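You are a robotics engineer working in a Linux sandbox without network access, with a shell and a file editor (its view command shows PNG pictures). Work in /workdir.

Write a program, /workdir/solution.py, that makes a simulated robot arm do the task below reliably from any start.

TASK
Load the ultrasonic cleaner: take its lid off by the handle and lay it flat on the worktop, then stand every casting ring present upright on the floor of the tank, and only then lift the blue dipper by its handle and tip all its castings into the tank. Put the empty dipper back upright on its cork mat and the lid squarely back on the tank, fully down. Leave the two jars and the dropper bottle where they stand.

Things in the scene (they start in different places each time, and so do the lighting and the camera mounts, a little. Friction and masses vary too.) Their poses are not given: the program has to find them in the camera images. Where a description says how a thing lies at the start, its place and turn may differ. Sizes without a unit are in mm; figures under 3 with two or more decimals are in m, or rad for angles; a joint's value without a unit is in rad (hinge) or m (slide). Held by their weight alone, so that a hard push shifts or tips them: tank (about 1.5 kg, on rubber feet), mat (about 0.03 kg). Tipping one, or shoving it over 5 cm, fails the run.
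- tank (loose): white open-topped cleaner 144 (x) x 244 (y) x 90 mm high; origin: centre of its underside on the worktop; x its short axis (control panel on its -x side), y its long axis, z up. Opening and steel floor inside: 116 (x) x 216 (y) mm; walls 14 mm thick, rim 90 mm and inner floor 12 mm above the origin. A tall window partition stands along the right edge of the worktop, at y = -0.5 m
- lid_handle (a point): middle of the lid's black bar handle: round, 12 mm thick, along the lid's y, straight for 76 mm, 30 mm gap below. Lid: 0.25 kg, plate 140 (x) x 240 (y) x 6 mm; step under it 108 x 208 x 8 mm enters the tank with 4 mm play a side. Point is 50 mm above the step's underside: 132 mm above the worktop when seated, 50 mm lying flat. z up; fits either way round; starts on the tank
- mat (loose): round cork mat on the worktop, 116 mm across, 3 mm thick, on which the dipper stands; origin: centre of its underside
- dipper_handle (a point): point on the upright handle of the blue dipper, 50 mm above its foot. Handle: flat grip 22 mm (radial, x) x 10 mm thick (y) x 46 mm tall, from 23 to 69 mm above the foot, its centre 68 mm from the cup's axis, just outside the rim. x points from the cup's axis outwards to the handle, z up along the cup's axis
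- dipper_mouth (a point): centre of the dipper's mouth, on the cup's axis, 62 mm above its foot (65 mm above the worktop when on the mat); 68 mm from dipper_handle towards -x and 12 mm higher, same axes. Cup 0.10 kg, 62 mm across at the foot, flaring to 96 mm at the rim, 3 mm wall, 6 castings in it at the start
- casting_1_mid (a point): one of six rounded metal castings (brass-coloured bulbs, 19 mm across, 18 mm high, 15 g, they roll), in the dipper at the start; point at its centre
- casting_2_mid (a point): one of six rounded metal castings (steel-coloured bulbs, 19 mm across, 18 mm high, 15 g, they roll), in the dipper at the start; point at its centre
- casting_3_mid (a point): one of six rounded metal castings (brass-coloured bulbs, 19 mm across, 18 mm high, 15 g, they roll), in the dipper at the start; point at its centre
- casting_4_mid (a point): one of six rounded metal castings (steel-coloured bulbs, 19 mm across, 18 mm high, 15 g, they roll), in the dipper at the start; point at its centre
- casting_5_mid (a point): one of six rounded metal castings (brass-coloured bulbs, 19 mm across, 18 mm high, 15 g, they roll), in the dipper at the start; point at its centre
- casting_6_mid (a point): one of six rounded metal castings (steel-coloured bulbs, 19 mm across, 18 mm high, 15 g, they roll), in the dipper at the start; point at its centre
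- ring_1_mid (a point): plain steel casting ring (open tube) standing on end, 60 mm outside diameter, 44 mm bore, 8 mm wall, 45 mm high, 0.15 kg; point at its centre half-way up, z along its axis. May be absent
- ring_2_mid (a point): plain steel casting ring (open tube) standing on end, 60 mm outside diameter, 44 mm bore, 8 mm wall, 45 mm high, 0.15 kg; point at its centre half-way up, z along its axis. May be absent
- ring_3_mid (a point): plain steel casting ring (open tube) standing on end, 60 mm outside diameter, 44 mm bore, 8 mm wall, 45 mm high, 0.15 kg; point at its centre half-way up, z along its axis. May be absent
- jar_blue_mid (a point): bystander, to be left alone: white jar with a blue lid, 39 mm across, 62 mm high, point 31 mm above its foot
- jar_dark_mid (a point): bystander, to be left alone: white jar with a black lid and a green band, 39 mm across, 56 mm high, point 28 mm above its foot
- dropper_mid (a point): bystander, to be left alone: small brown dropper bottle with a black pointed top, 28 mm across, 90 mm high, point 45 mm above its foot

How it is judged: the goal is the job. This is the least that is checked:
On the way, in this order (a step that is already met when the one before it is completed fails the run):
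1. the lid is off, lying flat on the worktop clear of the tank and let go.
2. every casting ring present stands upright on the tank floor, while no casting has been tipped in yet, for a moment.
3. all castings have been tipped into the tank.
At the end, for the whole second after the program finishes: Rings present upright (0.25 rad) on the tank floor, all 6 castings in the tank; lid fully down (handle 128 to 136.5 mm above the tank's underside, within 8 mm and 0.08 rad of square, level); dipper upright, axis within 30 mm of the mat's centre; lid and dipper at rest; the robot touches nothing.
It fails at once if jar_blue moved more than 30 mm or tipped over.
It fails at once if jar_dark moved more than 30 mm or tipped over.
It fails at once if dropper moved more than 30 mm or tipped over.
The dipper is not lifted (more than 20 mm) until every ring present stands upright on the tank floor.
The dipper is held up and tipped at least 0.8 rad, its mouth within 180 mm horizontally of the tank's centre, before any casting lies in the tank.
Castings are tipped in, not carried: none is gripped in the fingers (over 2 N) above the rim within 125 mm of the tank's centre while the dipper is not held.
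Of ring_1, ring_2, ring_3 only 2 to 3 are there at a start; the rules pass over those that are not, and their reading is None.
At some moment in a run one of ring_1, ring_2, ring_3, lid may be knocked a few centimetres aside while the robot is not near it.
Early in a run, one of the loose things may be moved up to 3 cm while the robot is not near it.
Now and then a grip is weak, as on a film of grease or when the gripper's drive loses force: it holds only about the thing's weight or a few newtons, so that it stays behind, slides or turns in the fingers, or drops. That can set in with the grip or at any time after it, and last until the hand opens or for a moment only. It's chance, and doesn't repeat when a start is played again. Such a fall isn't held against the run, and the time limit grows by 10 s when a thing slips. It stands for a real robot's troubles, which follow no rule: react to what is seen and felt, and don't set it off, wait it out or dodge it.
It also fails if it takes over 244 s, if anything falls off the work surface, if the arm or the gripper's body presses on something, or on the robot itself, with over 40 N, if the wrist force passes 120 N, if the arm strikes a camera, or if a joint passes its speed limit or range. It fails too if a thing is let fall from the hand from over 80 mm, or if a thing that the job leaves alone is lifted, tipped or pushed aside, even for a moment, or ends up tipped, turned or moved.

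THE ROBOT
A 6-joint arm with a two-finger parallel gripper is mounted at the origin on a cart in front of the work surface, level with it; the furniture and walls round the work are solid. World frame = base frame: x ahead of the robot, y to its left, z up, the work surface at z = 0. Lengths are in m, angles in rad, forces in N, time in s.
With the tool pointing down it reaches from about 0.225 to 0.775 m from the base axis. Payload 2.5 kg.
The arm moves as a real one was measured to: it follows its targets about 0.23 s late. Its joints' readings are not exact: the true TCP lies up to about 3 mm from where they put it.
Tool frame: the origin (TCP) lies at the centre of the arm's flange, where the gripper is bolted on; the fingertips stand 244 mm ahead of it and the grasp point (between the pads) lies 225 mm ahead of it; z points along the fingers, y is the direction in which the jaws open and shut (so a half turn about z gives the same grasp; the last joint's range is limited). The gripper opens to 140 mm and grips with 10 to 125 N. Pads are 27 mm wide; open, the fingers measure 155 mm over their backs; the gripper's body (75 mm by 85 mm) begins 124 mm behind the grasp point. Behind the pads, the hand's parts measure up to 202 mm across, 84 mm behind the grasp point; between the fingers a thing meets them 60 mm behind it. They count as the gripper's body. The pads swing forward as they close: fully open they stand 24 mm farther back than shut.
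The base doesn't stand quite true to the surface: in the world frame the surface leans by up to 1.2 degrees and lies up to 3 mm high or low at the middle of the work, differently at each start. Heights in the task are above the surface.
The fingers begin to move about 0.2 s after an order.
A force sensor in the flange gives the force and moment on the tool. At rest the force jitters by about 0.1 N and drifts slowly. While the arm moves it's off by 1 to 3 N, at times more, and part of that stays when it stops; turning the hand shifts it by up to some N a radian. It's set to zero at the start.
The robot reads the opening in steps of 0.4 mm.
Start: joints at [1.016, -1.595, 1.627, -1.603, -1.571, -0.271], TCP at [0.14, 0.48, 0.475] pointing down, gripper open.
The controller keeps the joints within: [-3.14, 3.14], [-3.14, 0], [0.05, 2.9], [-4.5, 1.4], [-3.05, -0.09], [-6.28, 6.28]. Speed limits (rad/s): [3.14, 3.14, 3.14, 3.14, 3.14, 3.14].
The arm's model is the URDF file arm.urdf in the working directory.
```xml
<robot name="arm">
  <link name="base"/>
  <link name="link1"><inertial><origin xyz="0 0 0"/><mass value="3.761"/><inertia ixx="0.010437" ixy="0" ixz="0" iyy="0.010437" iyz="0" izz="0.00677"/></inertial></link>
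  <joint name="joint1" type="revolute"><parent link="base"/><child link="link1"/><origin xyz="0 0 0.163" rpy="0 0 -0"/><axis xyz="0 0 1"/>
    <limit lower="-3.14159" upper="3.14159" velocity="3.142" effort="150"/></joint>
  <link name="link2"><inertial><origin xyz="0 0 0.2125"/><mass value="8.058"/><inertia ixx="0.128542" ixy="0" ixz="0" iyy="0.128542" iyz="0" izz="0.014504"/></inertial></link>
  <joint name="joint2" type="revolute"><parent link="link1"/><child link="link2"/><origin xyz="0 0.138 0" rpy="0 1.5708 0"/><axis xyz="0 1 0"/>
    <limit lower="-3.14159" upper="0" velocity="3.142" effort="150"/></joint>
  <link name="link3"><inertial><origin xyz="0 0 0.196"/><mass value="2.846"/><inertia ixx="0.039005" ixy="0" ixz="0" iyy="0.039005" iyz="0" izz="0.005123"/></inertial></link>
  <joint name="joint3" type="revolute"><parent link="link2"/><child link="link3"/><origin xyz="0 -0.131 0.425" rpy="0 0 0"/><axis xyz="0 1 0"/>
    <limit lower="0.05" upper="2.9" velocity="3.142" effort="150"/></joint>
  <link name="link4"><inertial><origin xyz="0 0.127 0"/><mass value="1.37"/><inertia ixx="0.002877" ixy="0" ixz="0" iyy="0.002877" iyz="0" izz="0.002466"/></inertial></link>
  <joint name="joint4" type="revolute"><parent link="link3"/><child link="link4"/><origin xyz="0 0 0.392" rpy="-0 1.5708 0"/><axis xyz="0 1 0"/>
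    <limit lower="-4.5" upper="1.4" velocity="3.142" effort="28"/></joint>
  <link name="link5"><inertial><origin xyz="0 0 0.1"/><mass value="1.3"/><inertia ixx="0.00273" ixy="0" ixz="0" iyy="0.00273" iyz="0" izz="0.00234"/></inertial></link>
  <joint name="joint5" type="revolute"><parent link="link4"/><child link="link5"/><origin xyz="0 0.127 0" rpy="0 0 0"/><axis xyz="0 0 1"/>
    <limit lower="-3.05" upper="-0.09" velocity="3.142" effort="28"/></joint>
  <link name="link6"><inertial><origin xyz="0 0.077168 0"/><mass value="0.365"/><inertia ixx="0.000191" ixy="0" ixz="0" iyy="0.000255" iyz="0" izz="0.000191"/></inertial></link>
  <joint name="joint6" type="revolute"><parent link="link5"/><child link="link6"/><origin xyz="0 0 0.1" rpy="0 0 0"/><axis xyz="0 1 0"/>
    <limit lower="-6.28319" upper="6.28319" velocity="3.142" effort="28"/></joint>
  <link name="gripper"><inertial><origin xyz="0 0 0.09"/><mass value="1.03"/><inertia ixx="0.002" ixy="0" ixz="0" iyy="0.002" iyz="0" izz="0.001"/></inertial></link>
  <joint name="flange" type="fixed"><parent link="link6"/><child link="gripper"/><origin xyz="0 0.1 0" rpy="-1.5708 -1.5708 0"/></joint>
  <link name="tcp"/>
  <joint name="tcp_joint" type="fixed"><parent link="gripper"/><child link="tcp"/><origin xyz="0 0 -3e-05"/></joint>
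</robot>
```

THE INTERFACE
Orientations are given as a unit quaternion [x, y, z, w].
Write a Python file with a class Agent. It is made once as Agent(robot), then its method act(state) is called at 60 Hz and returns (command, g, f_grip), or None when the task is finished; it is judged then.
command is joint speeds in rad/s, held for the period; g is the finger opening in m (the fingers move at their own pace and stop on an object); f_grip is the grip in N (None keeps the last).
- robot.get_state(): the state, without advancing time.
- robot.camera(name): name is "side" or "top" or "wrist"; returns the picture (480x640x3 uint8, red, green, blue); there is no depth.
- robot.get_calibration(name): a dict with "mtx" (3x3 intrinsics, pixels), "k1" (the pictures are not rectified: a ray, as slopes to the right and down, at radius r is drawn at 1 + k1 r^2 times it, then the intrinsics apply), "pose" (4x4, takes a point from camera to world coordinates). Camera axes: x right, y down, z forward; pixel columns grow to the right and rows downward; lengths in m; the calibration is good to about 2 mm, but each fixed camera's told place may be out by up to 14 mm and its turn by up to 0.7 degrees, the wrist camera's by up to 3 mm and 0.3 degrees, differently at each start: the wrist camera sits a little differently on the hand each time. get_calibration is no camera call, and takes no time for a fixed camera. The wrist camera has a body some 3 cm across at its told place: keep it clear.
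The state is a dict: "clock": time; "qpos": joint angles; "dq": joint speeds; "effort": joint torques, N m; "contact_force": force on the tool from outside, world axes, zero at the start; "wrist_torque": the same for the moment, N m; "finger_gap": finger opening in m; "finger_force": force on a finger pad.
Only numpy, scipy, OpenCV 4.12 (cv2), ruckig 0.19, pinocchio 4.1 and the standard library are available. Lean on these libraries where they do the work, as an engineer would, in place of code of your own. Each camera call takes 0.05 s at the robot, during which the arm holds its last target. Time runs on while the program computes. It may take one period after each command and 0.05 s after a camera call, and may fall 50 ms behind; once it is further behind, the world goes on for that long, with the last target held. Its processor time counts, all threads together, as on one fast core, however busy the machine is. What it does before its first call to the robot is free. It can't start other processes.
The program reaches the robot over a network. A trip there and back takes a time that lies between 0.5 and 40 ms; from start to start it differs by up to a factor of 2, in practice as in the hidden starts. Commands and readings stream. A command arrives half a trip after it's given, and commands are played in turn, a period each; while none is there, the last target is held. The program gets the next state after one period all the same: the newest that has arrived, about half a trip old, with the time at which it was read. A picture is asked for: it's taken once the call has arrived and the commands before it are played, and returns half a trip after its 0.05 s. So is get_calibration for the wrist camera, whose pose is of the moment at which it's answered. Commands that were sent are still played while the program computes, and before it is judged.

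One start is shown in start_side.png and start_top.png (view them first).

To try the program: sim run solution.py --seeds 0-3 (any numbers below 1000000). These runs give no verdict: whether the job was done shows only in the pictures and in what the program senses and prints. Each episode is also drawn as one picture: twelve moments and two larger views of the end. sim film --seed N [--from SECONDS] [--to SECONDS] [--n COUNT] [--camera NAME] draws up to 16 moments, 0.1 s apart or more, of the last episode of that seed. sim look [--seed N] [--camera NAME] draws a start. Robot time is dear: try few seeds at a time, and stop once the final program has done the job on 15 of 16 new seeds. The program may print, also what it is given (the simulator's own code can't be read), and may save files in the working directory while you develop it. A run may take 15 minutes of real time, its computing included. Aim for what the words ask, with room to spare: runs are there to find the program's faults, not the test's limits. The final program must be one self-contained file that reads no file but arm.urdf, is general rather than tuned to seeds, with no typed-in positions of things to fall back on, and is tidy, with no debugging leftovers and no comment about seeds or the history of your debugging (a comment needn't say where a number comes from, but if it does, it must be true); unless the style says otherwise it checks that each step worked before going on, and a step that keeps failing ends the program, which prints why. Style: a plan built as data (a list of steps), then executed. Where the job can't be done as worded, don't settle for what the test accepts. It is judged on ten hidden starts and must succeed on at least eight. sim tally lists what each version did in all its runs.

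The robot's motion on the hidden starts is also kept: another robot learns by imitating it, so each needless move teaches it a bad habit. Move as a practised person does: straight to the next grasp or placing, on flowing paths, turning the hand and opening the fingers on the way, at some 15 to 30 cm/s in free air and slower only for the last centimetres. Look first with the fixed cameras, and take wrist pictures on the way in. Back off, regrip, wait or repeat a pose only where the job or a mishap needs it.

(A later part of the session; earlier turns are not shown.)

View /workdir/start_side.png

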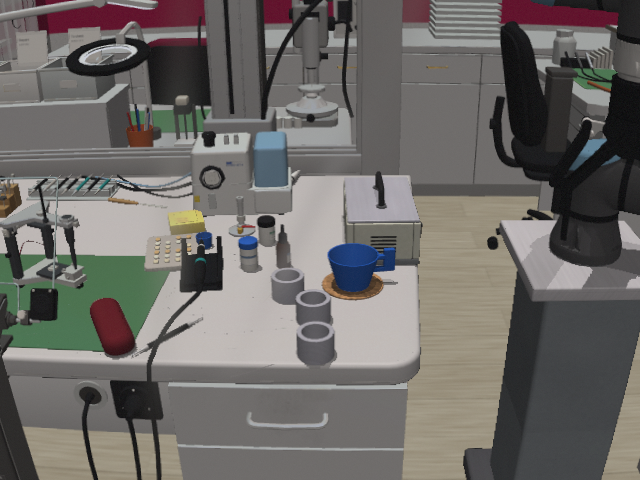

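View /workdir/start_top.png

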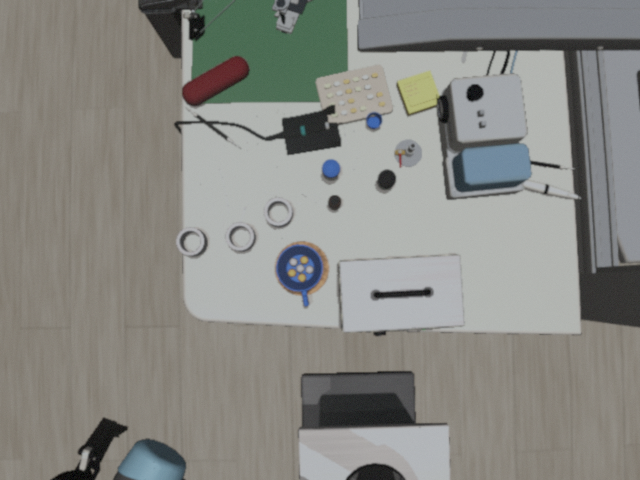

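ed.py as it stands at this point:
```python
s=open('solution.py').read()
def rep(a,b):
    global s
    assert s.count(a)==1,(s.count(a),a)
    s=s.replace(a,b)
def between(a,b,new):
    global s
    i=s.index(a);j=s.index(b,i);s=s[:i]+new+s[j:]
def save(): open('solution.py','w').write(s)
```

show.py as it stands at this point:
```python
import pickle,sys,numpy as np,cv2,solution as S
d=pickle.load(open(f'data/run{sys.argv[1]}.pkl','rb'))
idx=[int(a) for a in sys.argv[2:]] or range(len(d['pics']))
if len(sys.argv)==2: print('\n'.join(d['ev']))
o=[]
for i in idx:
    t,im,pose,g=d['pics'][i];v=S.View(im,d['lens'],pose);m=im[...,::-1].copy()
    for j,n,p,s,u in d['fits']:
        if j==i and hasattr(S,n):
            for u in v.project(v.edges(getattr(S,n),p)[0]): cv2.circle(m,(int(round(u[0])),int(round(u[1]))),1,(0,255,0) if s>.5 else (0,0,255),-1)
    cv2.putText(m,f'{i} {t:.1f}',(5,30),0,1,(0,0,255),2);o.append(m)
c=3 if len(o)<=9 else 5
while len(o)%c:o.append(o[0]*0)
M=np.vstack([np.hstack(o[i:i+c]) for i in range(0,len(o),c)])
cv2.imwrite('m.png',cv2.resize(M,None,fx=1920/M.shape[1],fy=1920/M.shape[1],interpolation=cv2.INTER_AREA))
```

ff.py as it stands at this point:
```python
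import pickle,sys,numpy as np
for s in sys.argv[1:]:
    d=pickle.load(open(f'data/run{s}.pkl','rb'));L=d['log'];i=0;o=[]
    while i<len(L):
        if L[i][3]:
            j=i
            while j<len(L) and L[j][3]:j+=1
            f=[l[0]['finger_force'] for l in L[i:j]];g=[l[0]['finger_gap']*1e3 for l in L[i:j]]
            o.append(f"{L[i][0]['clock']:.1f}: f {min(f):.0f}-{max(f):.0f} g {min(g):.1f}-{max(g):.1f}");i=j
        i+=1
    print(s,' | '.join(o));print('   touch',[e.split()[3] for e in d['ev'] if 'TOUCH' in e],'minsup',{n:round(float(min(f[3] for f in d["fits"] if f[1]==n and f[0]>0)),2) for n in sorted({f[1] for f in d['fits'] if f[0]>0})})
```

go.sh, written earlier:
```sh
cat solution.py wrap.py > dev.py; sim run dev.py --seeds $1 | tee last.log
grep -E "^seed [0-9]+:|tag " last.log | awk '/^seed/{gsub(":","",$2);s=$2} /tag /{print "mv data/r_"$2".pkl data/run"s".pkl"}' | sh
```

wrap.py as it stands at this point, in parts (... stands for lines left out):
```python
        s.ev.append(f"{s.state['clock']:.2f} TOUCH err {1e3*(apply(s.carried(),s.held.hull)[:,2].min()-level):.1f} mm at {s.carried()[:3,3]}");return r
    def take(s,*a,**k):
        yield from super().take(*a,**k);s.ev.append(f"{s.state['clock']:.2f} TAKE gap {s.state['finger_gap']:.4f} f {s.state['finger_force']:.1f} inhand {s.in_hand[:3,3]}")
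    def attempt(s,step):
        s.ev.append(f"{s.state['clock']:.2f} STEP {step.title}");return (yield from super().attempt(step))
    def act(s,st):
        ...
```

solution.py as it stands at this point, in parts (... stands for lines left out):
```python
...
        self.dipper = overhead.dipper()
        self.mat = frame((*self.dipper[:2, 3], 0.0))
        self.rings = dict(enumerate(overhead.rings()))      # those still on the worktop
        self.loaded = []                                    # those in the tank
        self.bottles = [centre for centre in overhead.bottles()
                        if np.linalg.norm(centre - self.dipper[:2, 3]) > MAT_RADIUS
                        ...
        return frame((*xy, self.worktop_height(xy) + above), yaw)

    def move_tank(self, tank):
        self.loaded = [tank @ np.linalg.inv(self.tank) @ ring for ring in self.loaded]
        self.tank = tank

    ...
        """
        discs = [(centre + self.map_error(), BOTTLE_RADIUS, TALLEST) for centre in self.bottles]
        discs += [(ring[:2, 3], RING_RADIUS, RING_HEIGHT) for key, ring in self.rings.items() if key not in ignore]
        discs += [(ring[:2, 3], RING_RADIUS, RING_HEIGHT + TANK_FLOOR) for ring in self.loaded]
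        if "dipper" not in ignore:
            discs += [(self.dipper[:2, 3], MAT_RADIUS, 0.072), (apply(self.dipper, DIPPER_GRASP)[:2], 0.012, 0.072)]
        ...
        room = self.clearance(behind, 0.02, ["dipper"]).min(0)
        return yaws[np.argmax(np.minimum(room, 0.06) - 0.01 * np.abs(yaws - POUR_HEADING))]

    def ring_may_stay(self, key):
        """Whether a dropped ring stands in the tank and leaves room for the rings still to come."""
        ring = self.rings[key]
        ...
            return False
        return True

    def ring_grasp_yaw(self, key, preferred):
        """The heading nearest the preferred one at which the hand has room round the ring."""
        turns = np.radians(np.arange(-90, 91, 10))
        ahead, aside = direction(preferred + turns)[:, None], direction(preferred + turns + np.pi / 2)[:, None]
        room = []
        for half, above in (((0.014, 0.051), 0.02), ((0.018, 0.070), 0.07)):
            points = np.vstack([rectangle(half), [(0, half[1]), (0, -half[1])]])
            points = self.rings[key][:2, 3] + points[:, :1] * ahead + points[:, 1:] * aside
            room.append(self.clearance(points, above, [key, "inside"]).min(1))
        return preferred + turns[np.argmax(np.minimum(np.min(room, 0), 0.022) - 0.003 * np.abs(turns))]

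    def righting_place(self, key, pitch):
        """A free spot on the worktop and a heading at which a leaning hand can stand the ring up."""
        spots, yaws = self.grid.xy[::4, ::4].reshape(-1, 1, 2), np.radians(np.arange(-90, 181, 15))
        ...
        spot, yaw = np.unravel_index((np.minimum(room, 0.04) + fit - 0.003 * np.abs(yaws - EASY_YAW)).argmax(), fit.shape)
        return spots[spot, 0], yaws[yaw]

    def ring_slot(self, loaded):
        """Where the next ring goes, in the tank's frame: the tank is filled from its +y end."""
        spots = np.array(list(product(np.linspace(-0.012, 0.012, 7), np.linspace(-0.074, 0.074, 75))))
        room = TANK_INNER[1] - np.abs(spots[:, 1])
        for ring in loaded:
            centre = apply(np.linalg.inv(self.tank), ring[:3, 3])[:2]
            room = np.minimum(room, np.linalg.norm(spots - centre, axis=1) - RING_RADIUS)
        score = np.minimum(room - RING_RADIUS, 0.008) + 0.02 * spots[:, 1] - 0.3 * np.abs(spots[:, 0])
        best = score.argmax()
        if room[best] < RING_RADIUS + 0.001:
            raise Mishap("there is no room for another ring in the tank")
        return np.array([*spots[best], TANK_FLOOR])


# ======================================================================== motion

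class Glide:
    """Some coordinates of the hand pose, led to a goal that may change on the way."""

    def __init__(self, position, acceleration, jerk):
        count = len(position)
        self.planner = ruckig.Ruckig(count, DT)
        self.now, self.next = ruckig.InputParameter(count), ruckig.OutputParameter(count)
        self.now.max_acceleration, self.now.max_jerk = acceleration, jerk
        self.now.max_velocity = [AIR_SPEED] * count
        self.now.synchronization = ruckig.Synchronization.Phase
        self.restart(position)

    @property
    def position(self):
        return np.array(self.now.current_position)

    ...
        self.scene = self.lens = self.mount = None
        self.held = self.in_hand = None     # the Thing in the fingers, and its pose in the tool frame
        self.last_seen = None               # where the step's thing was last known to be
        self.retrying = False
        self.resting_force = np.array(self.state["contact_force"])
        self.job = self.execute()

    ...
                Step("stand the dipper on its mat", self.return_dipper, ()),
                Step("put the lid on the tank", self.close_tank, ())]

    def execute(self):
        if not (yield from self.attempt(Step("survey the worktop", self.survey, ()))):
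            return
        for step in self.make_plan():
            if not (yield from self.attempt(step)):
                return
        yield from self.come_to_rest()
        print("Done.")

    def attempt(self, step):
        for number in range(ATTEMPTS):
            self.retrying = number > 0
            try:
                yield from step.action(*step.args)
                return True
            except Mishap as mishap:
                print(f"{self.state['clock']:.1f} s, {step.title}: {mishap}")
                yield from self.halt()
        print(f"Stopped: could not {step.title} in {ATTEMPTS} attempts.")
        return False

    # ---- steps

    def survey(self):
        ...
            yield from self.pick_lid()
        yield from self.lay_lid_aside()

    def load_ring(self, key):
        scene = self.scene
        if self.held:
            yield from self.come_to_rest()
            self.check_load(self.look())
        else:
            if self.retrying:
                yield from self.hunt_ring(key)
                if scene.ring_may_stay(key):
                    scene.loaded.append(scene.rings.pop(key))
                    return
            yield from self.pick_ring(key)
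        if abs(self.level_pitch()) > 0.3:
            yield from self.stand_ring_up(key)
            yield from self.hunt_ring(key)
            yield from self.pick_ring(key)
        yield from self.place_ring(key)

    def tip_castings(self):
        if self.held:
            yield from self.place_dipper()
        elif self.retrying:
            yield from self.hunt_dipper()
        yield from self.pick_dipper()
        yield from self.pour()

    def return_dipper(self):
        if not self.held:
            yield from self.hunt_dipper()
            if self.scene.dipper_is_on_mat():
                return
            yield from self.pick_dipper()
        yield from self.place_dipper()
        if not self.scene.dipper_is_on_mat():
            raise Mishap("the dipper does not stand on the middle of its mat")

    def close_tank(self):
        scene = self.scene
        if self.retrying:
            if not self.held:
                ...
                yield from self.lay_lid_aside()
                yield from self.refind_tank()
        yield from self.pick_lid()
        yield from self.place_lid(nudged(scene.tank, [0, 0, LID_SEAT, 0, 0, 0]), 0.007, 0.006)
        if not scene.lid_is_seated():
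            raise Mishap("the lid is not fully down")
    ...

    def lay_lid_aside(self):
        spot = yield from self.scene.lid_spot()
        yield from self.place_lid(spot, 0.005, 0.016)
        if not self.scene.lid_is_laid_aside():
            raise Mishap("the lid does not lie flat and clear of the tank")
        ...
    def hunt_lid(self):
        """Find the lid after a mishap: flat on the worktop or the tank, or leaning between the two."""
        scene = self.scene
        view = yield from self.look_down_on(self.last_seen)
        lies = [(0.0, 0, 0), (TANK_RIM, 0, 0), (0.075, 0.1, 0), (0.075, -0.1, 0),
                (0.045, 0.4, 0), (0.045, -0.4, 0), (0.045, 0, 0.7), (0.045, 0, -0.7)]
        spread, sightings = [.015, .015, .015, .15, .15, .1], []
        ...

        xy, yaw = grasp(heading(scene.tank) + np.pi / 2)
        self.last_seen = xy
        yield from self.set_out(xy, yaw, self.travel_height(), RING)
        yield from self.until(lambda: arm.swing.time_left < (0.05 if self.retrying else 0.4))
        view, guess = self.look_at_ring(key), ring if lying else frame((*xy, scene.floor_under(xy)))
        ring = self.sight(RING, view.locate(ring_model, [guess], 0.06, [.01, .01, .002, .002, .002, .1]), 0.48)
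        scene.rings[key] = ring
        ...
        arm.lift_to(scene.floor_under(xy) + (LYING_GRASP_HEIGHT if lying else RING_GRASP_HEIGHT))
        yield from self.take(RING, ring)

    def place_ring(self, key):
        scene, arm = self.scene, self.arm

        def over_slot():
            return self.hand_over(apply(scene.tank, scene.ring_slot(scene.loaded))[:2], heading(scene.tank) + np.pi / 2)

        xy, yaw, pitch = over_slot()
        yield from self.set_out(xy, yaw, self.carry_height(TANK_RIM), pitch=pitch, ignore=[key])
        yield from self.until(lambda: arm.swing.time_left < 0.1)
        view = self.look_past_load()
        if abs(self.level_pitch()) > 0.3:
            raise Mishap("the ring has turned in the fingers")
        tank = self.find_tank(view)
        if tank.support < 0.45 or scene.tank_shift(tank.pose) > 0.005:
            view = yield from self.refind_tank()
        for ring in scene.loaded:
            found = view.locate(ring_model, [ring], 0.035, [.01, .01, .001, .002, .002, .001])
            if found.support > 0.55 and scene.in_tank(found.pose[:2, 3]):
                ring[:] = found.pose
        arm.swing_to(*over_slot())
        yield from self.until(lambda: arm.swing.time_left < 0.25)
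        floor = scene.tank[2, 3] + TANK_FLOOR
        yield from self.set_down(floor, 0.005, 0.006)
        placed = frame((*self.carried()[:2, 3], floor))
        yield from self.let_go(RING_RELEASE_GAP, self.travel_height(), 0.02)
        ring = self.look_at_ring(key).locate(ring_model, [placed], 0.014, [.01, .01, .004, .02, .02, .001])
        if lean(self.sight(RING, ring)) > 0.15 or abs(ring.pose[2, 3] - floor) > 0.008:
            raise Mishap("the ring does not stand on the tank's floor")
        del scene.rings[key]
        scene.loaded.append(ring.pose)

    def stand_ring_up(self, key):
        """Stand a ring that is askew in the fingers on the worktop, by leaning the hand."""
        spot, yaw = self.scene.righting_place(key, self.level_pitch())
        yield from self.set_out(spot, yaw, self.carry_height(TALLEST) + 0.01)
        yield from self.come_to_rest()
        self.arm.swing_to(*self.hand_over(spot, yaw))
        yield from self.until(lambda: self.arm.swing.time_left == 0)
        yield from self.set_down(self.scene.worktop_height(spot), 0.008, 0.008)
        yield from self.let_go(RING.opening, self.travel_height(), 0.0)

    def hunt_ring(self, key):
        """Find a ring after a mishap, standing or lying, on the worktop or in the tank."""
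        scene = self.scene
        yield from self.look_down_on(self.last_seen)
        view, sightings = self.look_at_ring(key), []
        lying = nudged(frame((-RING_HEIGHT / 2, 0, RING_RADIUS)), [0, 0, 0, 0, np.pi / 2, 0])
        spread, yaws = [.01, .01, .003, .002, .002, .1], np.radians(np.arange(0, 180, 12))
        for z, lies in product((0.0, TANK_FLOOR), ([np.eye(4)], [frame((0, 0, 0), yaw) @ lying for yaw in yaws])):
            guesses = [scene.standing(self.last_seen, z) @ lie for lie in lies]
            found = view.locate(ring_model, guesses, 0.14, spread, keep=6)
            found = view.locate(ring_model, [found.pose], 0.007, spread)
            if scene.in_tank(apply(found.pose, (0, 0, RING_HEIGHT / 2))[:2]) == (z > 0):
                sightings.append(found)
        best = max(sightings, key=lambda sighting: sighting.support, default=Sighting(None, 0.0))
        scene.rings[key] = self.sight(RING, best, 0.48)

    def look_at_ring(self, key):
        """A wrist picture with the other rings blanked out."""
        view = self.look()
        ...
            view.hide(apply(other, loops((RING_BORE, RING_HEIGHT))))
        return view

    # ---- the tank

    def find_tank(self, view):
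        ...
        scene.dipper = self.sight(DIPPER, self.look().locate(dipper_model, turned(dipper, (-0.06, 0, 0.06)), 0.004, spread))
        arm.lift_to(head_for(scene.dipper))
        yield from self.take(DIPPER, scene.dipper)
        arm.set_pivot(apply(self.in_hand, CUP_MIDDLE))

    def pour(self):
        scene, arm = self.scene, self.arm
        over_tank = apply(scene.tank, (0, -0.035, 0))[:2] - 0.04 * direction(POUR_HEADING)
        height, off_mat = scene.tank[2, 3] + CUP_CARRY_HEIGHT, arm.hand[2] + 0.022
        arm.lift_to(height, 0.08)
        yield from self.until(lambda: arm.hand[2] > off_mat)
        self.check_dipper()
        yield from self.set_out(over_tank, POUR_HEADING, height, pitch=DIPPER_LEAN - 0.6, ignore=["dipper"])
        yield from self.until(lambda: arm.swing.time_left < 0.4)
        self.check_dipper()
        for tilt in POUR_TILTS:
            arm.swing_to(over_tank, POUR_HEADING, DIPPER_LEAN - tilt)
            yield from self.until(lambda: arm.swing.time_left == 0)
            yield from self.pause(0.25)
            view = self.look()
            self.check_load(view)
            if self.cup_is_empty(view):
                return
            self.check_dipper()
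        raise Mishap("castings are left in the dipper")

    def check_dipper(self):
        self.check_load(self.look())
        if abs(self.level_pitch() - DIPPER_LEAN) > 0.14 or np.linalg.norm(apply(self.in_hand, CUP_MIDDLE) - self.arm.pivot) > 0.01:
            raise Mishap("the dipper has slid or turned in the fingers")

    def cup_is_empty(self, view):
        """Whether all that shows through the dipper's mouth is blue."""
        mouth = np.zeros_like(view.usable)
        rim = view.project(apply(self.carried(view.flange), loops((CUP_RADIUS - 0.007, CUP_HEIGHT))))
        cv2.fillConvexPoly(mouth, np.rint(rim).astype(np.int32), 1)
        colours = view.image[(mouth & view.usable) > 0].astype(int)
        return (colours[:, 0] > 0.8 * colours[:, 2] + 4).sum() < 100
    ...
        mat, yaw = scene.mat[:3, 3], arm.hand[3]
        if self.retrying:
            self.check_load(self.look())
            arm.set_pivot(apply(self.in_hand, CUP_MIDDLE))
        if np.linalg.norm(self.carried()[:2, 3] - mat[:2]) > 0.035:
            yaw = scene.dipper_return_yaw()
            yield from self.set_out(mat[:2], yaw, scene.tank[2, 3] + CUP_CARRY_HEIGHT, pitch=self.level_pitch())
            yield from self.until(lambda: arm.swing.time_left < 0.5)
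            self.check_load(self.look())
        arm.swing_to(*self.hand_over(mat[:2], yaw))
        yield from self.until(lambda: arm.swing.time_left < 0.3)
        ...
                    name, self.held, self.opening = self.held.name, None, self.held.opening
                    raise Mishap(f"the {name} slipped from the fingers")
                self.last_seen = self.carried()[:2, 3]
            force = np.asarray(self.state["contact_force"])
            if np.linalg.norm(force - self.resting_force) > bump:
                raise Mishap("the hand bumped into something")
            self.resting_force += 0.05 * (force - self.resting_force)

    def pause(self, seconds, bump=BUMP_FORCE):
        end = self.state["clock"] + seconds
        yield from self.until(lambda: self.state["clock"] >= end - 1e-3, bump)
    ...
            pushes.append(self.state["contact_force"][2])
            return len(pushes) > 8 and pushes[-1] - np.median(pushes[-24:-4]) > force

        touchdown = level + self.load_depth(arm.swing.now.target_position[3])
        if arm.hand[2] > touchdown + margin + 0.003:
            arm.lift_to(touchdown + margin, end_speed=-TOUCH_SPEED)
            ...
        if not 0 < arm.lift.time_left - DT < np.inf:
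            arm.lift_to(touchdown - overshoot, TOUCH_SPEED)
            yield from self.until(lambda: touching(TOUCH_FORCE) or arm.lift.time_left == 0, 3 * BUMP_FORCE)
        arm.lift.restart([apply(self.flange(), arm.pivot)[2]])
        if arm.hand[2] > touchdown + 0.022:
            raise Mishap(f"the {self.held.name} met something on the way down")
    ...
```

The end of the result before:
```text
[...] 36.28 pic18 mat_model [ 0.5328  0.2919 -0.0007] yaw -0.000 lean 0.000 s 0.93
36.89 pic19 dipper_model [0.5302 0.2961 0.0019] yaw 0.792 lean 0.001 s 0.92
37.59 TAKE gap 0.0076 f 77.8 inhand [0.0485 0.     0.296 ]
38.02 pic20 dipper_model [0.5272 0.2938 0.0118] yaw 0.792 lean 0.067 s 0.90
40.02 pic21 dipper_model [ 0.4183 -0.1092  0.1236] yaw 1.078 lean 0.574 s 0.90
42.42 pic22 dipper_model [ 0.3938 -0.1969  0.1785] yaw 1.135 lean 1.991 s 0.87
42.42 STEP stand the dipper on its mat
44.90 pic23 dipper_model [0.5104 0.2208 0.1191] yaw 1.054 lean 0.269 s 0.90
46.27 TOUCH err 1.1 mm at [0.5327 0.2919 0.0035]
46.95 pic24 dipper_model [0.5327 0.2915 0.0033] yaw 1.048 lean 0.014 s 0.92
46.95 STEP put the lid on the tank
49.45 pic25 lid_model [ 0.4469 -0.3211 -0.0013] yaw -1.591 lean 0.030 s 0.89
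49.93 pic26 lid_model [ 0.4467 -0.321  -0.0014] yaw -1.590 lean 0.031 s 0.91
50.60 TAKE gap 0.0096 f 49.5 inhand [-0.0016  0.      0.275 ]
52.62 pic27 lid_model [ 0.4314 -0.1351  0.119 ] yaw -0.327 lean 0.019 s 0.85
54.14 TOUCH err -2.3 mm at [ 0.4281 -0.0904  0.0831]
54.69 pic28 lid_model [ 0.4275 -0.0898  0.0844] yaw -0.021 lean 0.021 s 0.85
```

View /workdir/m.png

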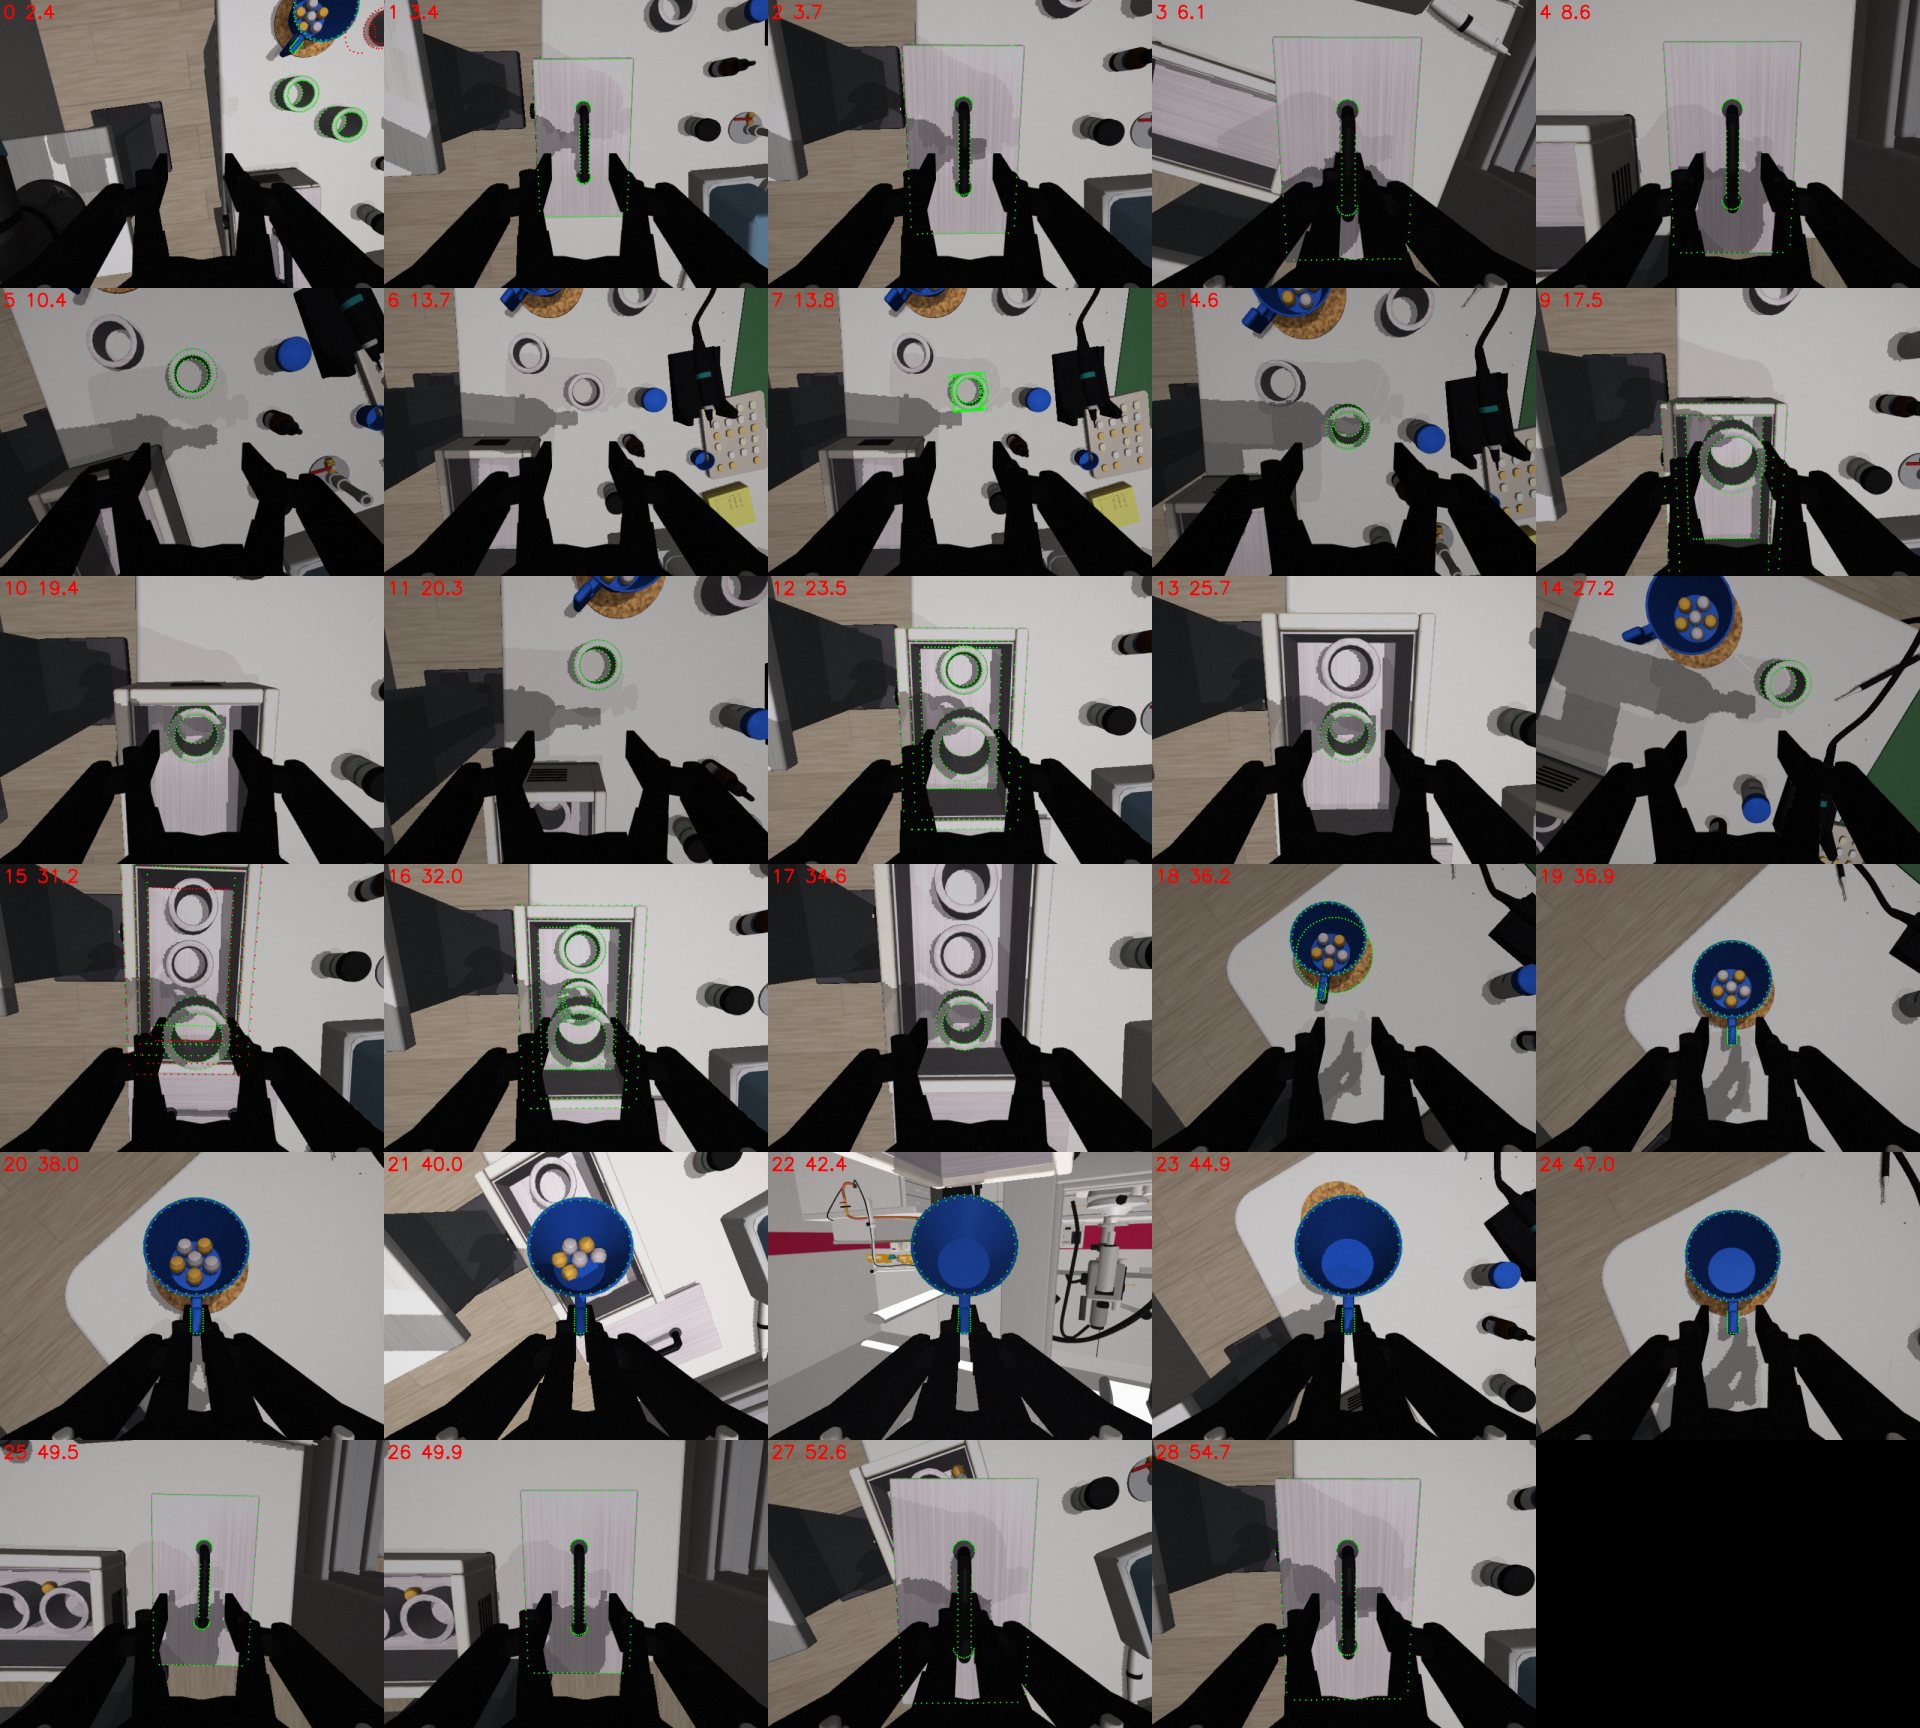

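```bash
cd /workdir; python - <<'E'
from ed import *
# loaded rings keyed like the others
rep("self.loaded = []                                    # those in the tank","self.loaded = {}                                    # those in the tank")
rep("self.loaded = [tank @ np.linalg.inv(self.tank) @ ring for ring in self.loaded]","self.loaded = {key: tank @ np.linalg.inv(self.tank) @ ring for key, ring in self.loaded.items()}")
rep("TANK_FLOOR) for ring in self.loaded]","TANK_FLOOR) for ring in self.loaded.values()]")
between("    def ring_may_stay","    def ring_grasp_yaw","")
rep('''        for half, above in (((0.014, 0.051), 0.02), ((0.018, 0.070), 0.07)):
''','''        pads, links = (0.043, 0.052) if self.in_tank(self.rings[key][:2, 3]) else (0.051, 0.070)
        for half, above in (((0.014, pads), 0.02), ((0.018, links), 0.07)):
''')
between("    def ring_slot(","# ======================================================================== motion",'''    def ring_slot(self, loaded):
        """The pose for the next ring among the loaded ones, or None.  The tank is filled from its +y end."""
        spots = np.array(list(product(np.linspace(-0.008, 0.008, 5), np.linspace(-0.075, 0.075, 76))))
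        gap = TANK_INNER[1] - RING_RADIUS - np.abs(spots[:, 1])
        for ring in loaded:
            centre = apply(np.linalg.inv(self.tank), ring[:3, 3])[:2]
            gap = np.minimum(gap, np.linalg.norm(spots - centre, axis=1) - 2 * RING_RADIUS)
        best = np.argmax(np.minimum(gap, 0.008) + 0.02 * spots[:, 1] - 0.3 * np.abs(spots[:, 0]))
        return self.tank @ frame((*spots[best], TANK_FLOOR)) if gap[best] > 0.0025 else None

    def has_room(self, loaded, count):
        """Whether `count` more rings fit among the loaded ones."""
        if count == 0:
            return True
        slot = self.ring_slot(loaded)
        return slot is not None and self.has_room([*loaded, slot], count - 1)

    def ring_may_stay(self, key):
        """Whether a dropped ring stands in the tank and leaves room for the rings still to come."""
        ring = self.rings[key]
        return (lean(ring) < 0.15 and self.in_tank(ring[:2, 3])
                and self.has_room([*self.loaded.values(), ring], len(self.rings) - 1))

    def ring_in_the_way(self):
        """The key of the loaded ring that must be moved to make room for the rest."""
        return max(self.loaded, key=lambda key: self.has_room(
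            [ring for other, ring in self.loaded.items() if other != key], len(self.rings) + 1))


''')
between("    def execute(self):","    # ---- steps",'''    def execute(self):
        """Work through the plan.  A step may return further steps, which are done next."""
        plan = [Step("survey the worktop", self.survey, ())]
        while plan:
            step = plan.pop(0)
            for self.failures in range(ATTEMPTS):
                try:
                    plan[:0] = (yield from step.action(*step.args)) or []
                    break
                except Mishap as mishap:
                    print(f"{self.state['clock']:.1f} s, {step.title}: {mishap}")
                    yield from self.halt()
            else:
                print(f"Stopped: could not {step.title} in {ATTEMPTS} attempts.")
                return
        yield from self.come_to_rest()
        print("Done.")

''')
rep('''0.012)))
        yield
''','''0.012)))
        yield
        return self.make_plan()
''')
rep("        self.retrying = False\n","        self.failures = 0                   # of the current step\n        self.weak_periods = 0               # for how long the grip has felt weak\n        self.rearranged = 0                 # how often a loaded ring had to be moved\n")
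import ed
ed.s=ed.s.replace("self.retrying","self.failures")
between("    def load_ring(self, key):","    def return_dipper",'''    def load_ring(self, key):
        scene = self.scene
        if self.held:
            self.check_load(self.look())
        else:
            if self.failures:
                yield from self.hunt_ring(key)
                if scene.ring_may_stay(key):
                    scene.loaded[key] = scene.rings.pop(key)
                    return None
            yield from self.pick_ring(key)
        if abs(self.level_pitch()) > 0.3:
            yield from self.stand_ring_aside(key)
            yield from self.pick_ring(key)
        if scene.has_room(scene.loaded.values(), len(scene.rings)):
            yield from self.place_ring(key)
            return None
        self.rearranged += 1
        if self.rearranged > ATTEMPTS:
            raise Mishap("there is no room for it in the tank")
        yield from self.stand_ring_aside(key)
        stray = scene.ring_in_the_way()
        scene.rings[stray] = scene.loaded.pop(stray)
        return [Step("move a ring that is in the way", self.load_ring, (stray,)),
                Step("stand the waiting ring in the tank", self.load_ring, (key,))]

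    def tip_castings(self):
        if self.held:
            self.regauge_dipper()
            if self.failures > 1 or self.grip_is_weak() or self.dipper_is_over_mat():
                yield from self.place_dipper()
        elif self.failures:
            yield from self.hunt_dipper()
        if not self.held:
            yield from self.pick_dipper()
        yield from self.pour()

''')
rep('''            yield from self.pick_dipper()
        yield from self.place_dipper()
''','''            yield from self.pick_dipper()
        elif self.failures:
            self.regauge_dipper()
        yield from self.place_dipper()
''')
rep("TANK_RIM, 0, 0), (0.075","TANK_RIM, 0, 0), (0.075")
rep("[0, 0, LID_SEAT, 0, 0, 0]), 0.007, 0.006)","[0, 0, LID_SEAT, 0, 0, 0]), 0.005, 0.009)")
rep("self.place_lid(spot, 0.005, 0.016)","self.place_lid(spot, 0.004, 0.018)")
rep("(0.05 if self.failures else 0.4))","(0.05 if self.failures or scene.in_tank(xy) else 0.4))")
rep("        yield from self.set_out(xy, yaw, self.travel_height(), RING)\n","        yield from self.set_out(xy, yaw, self.travel_height(), RING)\n")
rep("view, guess = self.look_at_ring(key), ring if","view, guess = self.without_other_rings(self.look(), key), ring if")
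between("    def place_ring(self, key):","    def hunt_ring",'''    def place_ring(self, key):
        scene, arm = self.scene, self.arm

        def over_slot():
            return self.hand_over(scene.ring_slot(scene.loaded.values())[:2, 3], heading(scene.tank) + np.pi / 2)

        xy, yaw, pitch = over_slot()
        yield from self.set_out(xy, yaw, self.carry_height(TANK_RIM), pitch=pitch, ignore=[key])
        yield from self.until(lambda: arm.swing.time_left < 0.1)
        view = self.look_past_load()
        if abs(self.level_pitch()) > 0.3:
            raise Mishap("the ring has turned in the fingers")
        if len(scene.loaded) < 2:       # from over the last slot too little of the tank shows
            tank = self.find_tank(view)
            if tank.support < 0.45 or scene.tank_shift(tank.pose) > 0.005:
                view = yield from self.refind_tank()
        self.refind_loaded(view)
        if not scene.has_room(scene.loaded.values(), len(scene.rings)):
            raise Mishap("a ring in the tank has been knocked into the way")
        arm.swing_to(*over_slot())
        yield from self.until(lambda: arm.swing.time_left < 0.25)
        floor = scene.tank[2, 3] + TANK_FLOOR
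        yield from self.set_down(floor, 0.004, 0.006)
        placed = frame((*self.carried()[:2, 3], floor))
        yield from self.let_go(RING_RELEASE_GAP, self.travel_height(), 0.02)
        view = self.without_other_rings(self.look(), key)
        ring = self.sight(RING, view.locate(ring_model, [placed], 0.014, [.01, .01, .004, .02, .02, .001]))
        if lean(ring) > 0.15 or abs(ring[2, 3] - floor) > 0.008:
            raise Mishap("the ring does not stand on the tank's floor")
        del scene.rings[key]
        scene.loaded[key] = ring

    def stand_ring_aside(self, key):
        """Stand the held ring on the worktop, leaning the hand if the ring is askew in the fingers."""
        arm = self.arm
        spot, yaw = self.scene.ring_spot(key, self.level_pitch())
        yield from self.set_out(spot, yaw, self.carry_height(TALLEST) + 0.01)
        yield from self.until(lambda: arm.swing.time_left < 0.4)
        arm.swing_to(*self.hand_over(spot, yaw))
        yield from self.until(lambda: arm.swing.time_left < 0.1)
        yield from self.set_down(self.scene.worktop_height(spot), 0.006, 0.008)
        yield from self.let_go(RING.opening, self.travel_height(), 0.02)
        yield from self.hunt_ring(key)

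    def refind_loaded(self, view):
        """Update the places of the rings in the tank, in case one has been knocked."""
        scene, spread = self.scene, [.01, .01, .001, .002, .002, .001]
        for key, ring in scene.loaded.items():
            found = view.fit(ring_model, ring, spread)
            if found.support < 0.6:
                others = [other[:2, 3] for k, other in scene.loaded.items() if k != key]
                fits = [view.fit(ring_model, pose, spread) for pose in view.search(ring_model, [ring], 0.056, 5)]
                found = max([found, *(fit for fit in fits if scene.in_tank(fit.pose[:2, 3]) and all(
                    np.linalg.norm(fit.pose[:2, 3] - other) > 0.02 for other in others))], key=lambda fit: fit.support)
            if found.support > 0.45:
                scene.loaded[key] = found.pose

''')
rep('''        yield from self.look_down_on(self.last_seen)
        view, sightings = self.look_at_ring(key), []''','''        view, sightings = self.without_other_rings((yield from self.look_down_on(self.last_seen)), key), []''')
between("    def look_at_ring","    # ---- the tank",'''    def without_other_rings(self, view, key):
        for other, ring in {**self.scene.rings, **self.scene.loaded}.items():
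            if other != key:
                view.hide(apply(ring, loops((RING_BORE, RING_HEIGHT))))
        return view

''')
between("    def righting_place","    def ring_slot",'''    def ring_spot(self, key, pitch):
        """A free spot on the worktop for a ring, and a heading at which the hand, at that pitch, has room."""
        spots, yaws = self.grid.xy[::4, ::4].reshape(-1, 1, 2), np.radians(np.arange(-90, 181, 15))
        back = -np.sin(pitch) * direction(yaws)
        room = np.min([self.clearance(spots + distance * back, 0.02, [key]) - half_width
                       for distance, half_width in ((0.0, 0.055), (0.07, 0.07), (0.15, 0.065))], 0)
        wrist = spots + 0.325 * back
        inside = np.minimum(self.on_worktop - 0.02, self.off_equipment - 0.02)[::4, ::4].reshape(-1, 1) > 0.06
        feasible = inside & (np.abs(np.linalg.norm(wrist, axis=2) - 0.53) < 0.15) & (wrist[..., 1] > -0.25)
        score = (np.minimum(room, 0.03) + feasible - 0.003 * np.abs(yaws - EASY_YAW)
                 - 0.02 * np.linalg.norm(spots - self.tank[:2, 3], axis=2))
        spot, yaw = np.unravel_index(score.argmax(), score.shape)
        return spots[spot, 0], yaws[yaw]

''')
rep('''        arm.set_pivot(apply(self.in_hand, CUP_MIDDLE))

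    def pour''','''        arm.set_pivot(apply(self.in_hand, CUP_MIDDLE))
        off_mat = arm.hand[2] + 0.022
        arm.lift_to(scene.tank[2, 3] + CUP_CARRY_HEIGHT, 0.09)
        yield from self.until(lambda: arm.hand[2] > off_mat)
        self.check_dipper()

    def pour''')
between("    def pour(self):","    def cup_is_empty",'''    def pour(self):
        scene, arm, upright = self.scene, self.arm, self.level_pitch()
        over_tank = apply(scene.tank, (0, -0.035, 0))[:2] - 0.04 * direction(POUR_HEADING)
        yield from self.set_out(over_tank, POUR_HEADING, scene.tank[2, 3] + CUP_CARRY_HEIGHT,
                                pitch=upright - 0.6, ignore=["dipper"])
        yield from self.until(lambda: arm.swing.time_left < 0.4)
        self.check_dipper()
        for tilt in POUR_TILTS:
            arm.swing_to(over_tank, POUR_HEADING, upright - tilt)
            yield from self.until(lambda: arm.swing.time_left == 0)
            yield from self.pause(0.25)
            if self.cup_is_empty(self.check_dipper()):
                return
        raise Mishap("castings are left in the dipper")

    def check_dipper(self):
        """Make sure that the cup's middle is still where the hand leads it."""
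        view = self.look()
        self.check_load(view)
        if np.linalg.norm(apply(self.in_hand, CUP_MIDDLE) - self.arm.pivot) > 0.011:
            raise Mishap("the dipper has slid or turned in the fingers")
        return view

    def regauge_dipper(self):
        self.check_load(self.look())
        self.arm.set_pivot(apply(self.in_hand, CUP_MIDDLE))

    def dipper_is_over_mat(self):
        return np.linalg.norm(apply(self.carried(), CUP_MIDDLE)[:2] - self.scene.mat[:2, 3]) < 0.05

''')
rep('''        if self.failures:
            self.check_load(self.look())
            arm.set_pivot(apply(self.in_hand, CUP_MIDDLE))
        if np.linalg.norm(self.carried()[:2, 3] - mat[:2]) > 0.035:''','''        if not self.dipper_is_over_mat():''')
between("            if self.held:\n                if self.state[\"finger_gap\"] <","            force = np",'''            if self.held:
                self.watch_load()
''')
rep('''    def pause(self''','''    def grip_is_weak(self):
        return self.state["finger_force"] < 0.5 * self.held.force

    def watch_load(self):
        if self.state["finger_gap"] < self.held.width - 0.008:
            name, self.held, self.opening = self.held.name, None, min(self.held.opening, RING_RELEASE_GAP)
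            raise Mishap(f"the {name} slipped from the fingers")
        self.last_seen = self.carried()[:2, 3]
        was_weak = self.weak_periods
        self.weak_periods = (was_weak + 1) % 12 if self.grip_is_weak() else 0
        if self.held is DIPPER and was_weak and not self.weak_periods and not self.failures:
            self.check_dipper()

    def pause(self''')
between("        touchdown = level + self.load","        arm.lift.restart([apply",'''        touchdown, met = level + self.load_depth(arm.swing.now.target_position[3]), False
        if arm.hand[2] > touchdown + margin + 0.003:
            arm.lift_to(touchdown + margin, end_speed=-TOUCH_SPEED)
            yield from self.until(lambda: touching(2 * TOUCH_FORCE) or arm.lift.time_left <= DT, 3 * BUMP_FORCE)
            met = arm.lift.time_left > DT
        if not met:
            arm.lift_to(touchdown - overshoot, TOUCH_SPEED)
            yield from self.until(lambda: touching(TOUCH_FORCE) or arm.lift.time_left == 0, 3 * BUMP_FORCE)
''')
save()
s=open('wrap.py').read()
i=s.index("    def attempt");j=s.index("    def act")
s=s[:i]+s[j:]
open('wrap.py','w').write(s)
E
python show.py 7 | tail -16; sh go.sh 9-14;  python ff.py 9 10 11 12 13 14
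```

```text
30.83 pic15 dipper_model [0.5199 0.2257 0.0031] yaw 0.208 lean 0.001 s 0.94
31.60 TAKE gap 0.0076 f 78.0 inhand [0.0485 0.     0.296 ]
32.03 pic16 dipper_model [0.5202 0.2262 0.0161] yaw 0.207 lean 0.003 s 0.88
33.68 pic17 dipper_model [ 0.4212 -0.0105  0.1176] yaw 0.902 lean 0.440 s 0.85
36.08 pic18 dipper_model [ 0.386  -0.1057  0.1691] yaw 1.133 lean 1.925 s 0.86
36.08 STEP stand the dipper on its mat
38.46 pic19 dipper_model [0.4938 0.1783 0.1189] yaw 0.462 lean 0.326 s 0.70
39.81 TOUCH err 1.5 mm at [0.5208 0.2258 0.0043]
40.49 pic20 dipper_model [0.527  0.2274 0.0032] yaw 0.351 lean 0.010 s 0.91
40.49 STEP put the lid on the tank
42.74 pic21 lid_model [ 0.4162 -0.2848 -0.0105] yaw -0.055 lean 0.011 s 0.78
43.24 pic22 lid_model [ 0.4161 -0.2842 -0.0115] yaw -0.055 lean 0.008 s 0.82
43.91 TAKE gap 0.0096 f 49.2 inhand [0.0002 0.     0.2751]
45.72 pic23 lid_model [ 0.4204 -0.0733  0.1112] yaw -0.049 lean 0.022 s 0.78
47.35 TOUCH err -4.1 mm at [0.4212 0.0001 0.0766]
47.92 pic24 lid_model [0.4211 0.     0.0772] yaw -0.058 lean 0.015 s 0.80
seed 9: ran (48.72 s, 0.53 s of it while the program computed)
  peaks (forces smoothed over 0.04 s; joint_speed as a share of its limit): {'wrist_N': 15.07, 'joint_speed': 0.43}
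  printed:
    Done.
    tag 65be7e
seed 10: ran (51.68 s, 0.51 s of it while the program computed)
  peaks (forces smoothed over 0.04 s; joint_speed as a share of its limit): {'wrist_N': 15.01, 'joint_speed': 0.51}
  printed:
    Done.
    tag 200df6
seed 11: ran (44.16 s, 0.46 s of it while the program computed)
  peaks (forces smoothed over 0.04 s; joint_speed as a share of its limit): {'wrist_N': 18.02, 'joint_speed': 0.57}
  printed:
    Done.
    tag 2310e2
seed 12: ran (48.86 s, 0.43 s of it while the program computed)
  peaks (forces smoothed over 0.04 s; joint_speed as a share of its limit): {'wrist_N': 16.4, 'joint_speed': 0.53}
  printed:
    Done.
    tag a7d157
seed 13: ran (43.33 s, 0.44 s of it while the program computed)
  peaks (forces smoothed over 0.04 s; joint_speed as a share of its limit): {'wrist_N': 16.42, 'joint_speed': 0.67}
  printed:
    Done.
    tag c01ad8
seed 14: ran (52.92 s, 0.53 s of it while the program computed)
  peaks (forces smoothed over 0.04 s; joint_speed as a share of its limit): {'wrist_N': 14.58, 'joint_speed': 0.67}
  printed:
    Done.
    tag 43bcb6
seed 9 drawn, picture: /workdir/pics/film_71_9.png
seed 10 drawn, picture: /workdir/pics/film_71_10.png
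seed 11 drawn, picture: /workdir/pics/film_71_11.png
seed 12 drawn, picture: /workdir/pics/film_71_12.png
seed 13 drawn, picture: /workdir/pics/film_71_13.png
seed 14 drawn, picture: /workdir/pics/film_71_14.png
6 run
9 4.3: f 49-50 g 9.6-9.6 | 11.3: f 40-40 g 58.7-58.7 | 16.8: f 41-41 g 57.1-57.1 | 23.4: f 40-41 g 58.3-58.3 | 30.6: f 78-84 g 7.6-7.6 | 43.3: f 49-49 g 9.6-9.6
   touch ['-1.9', '0.7', '1.1', '1.2', '1.6', '0.6'] minsup {'dipper_model': 0.77, 'lid_model': 0.78, 'mat_model': 0.89, 'ring_model': 0.67, 'tank_model': 0.56}
10 4.7: f 49-50 g 9.2-9.2 | 13.1: f 35-43 g 56.7-57.9 | 18.7: f 40-41 g 58.3-58.3 | 25.4: f 41-41 g 58.7-58.7 | 32.6: f 78-83 g 7.6-7.6 | 45.1: f 15-55 g 9.2-11.2
   touch ['-4.3', '1.8', '0.3', '-0.3', '2.7', '-2.3'] minsup {'dipper_model': 0.68, 'lid_model': 0.67, 'mat_model': 0.88, 'ring_model': 0.22, 'tank_model': 0.6}
11 4.7: f 49-50 g 9.2-9.2 | 11.5: f 41-41 g 57.9-57.9 | 18.3: f 41-41 g 57.9-57.9 | 26.0: f 78-83 g 7.6-8.0 | 38.1: f 49-49 g 9.6-9.6
   touch ['-4.3', '-1.4', '-1.2', '3.9', '-4.5'] minsup {'dipper_model': 0.69, 'lid_model': 0.7, 'mat_model': 0.84, 'ring_model': 0.59, 'tank_model': 0.56}
12 4.3: f 49-50 g 9.2-9.2 | 11.2: f 41-41 g 58.3-58.3 | 16.8: f 41-41 g 57.9-57.9 | 23.3: f 41-42 g 56.7-56.7 | 30.8: f 78-83 g 7.6-7.6 | 43.1: f 49-49 g 9.6-9.6
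   touch ['-3.7', '-1.4', '-0.4', '0.0', '1.4', '-2.7'] minsup {'dipper_model': 0.8, 'lid_model': 0.83, 'mat_model': 0.94, 'ring_model': 0.2, 'tank_model': 0.64}
13 4.6: f 49-50 g 9.2-9.2 | 11.8: f 41-41 g 57.5-57.5 | 17.8: f 40-41 g 58.7-58.7 | 24.7: f 78-84 g 7.6-7.6 | 37.4: f 49-50 g 9.6-9.6
   touch ['-2.7', '0.6', '0.8', '-0.1', '-1.8'] minsup {'dipper_model': 0.8, 'lid_model': 0.74, 'mat_model': 0.89, 'ring_model': 0.66, 'tank_model': 0.59}
14 5.1: f 30-50 g 9.6-10.4 | 12.2: f 41-41 g 57.5-57.5 | 18.6: f 40-41 g 58.7-58.7 | 26.4: f 41-41 g 57.5-57.5 | 34.6: f 78-83 g 7.2-7.6 | 46.9: f 49-49 g 9.2-9.2
   touch ['-2.1', '0.2', '0.6', '1.0', '-0.2', '-2.3'] minsup {'dipper_model': 0.85, 'lid_model': 0.61, 'mat_model': 0.9, 'ring_model': 0.6, 'tank_model': 0.56}
```

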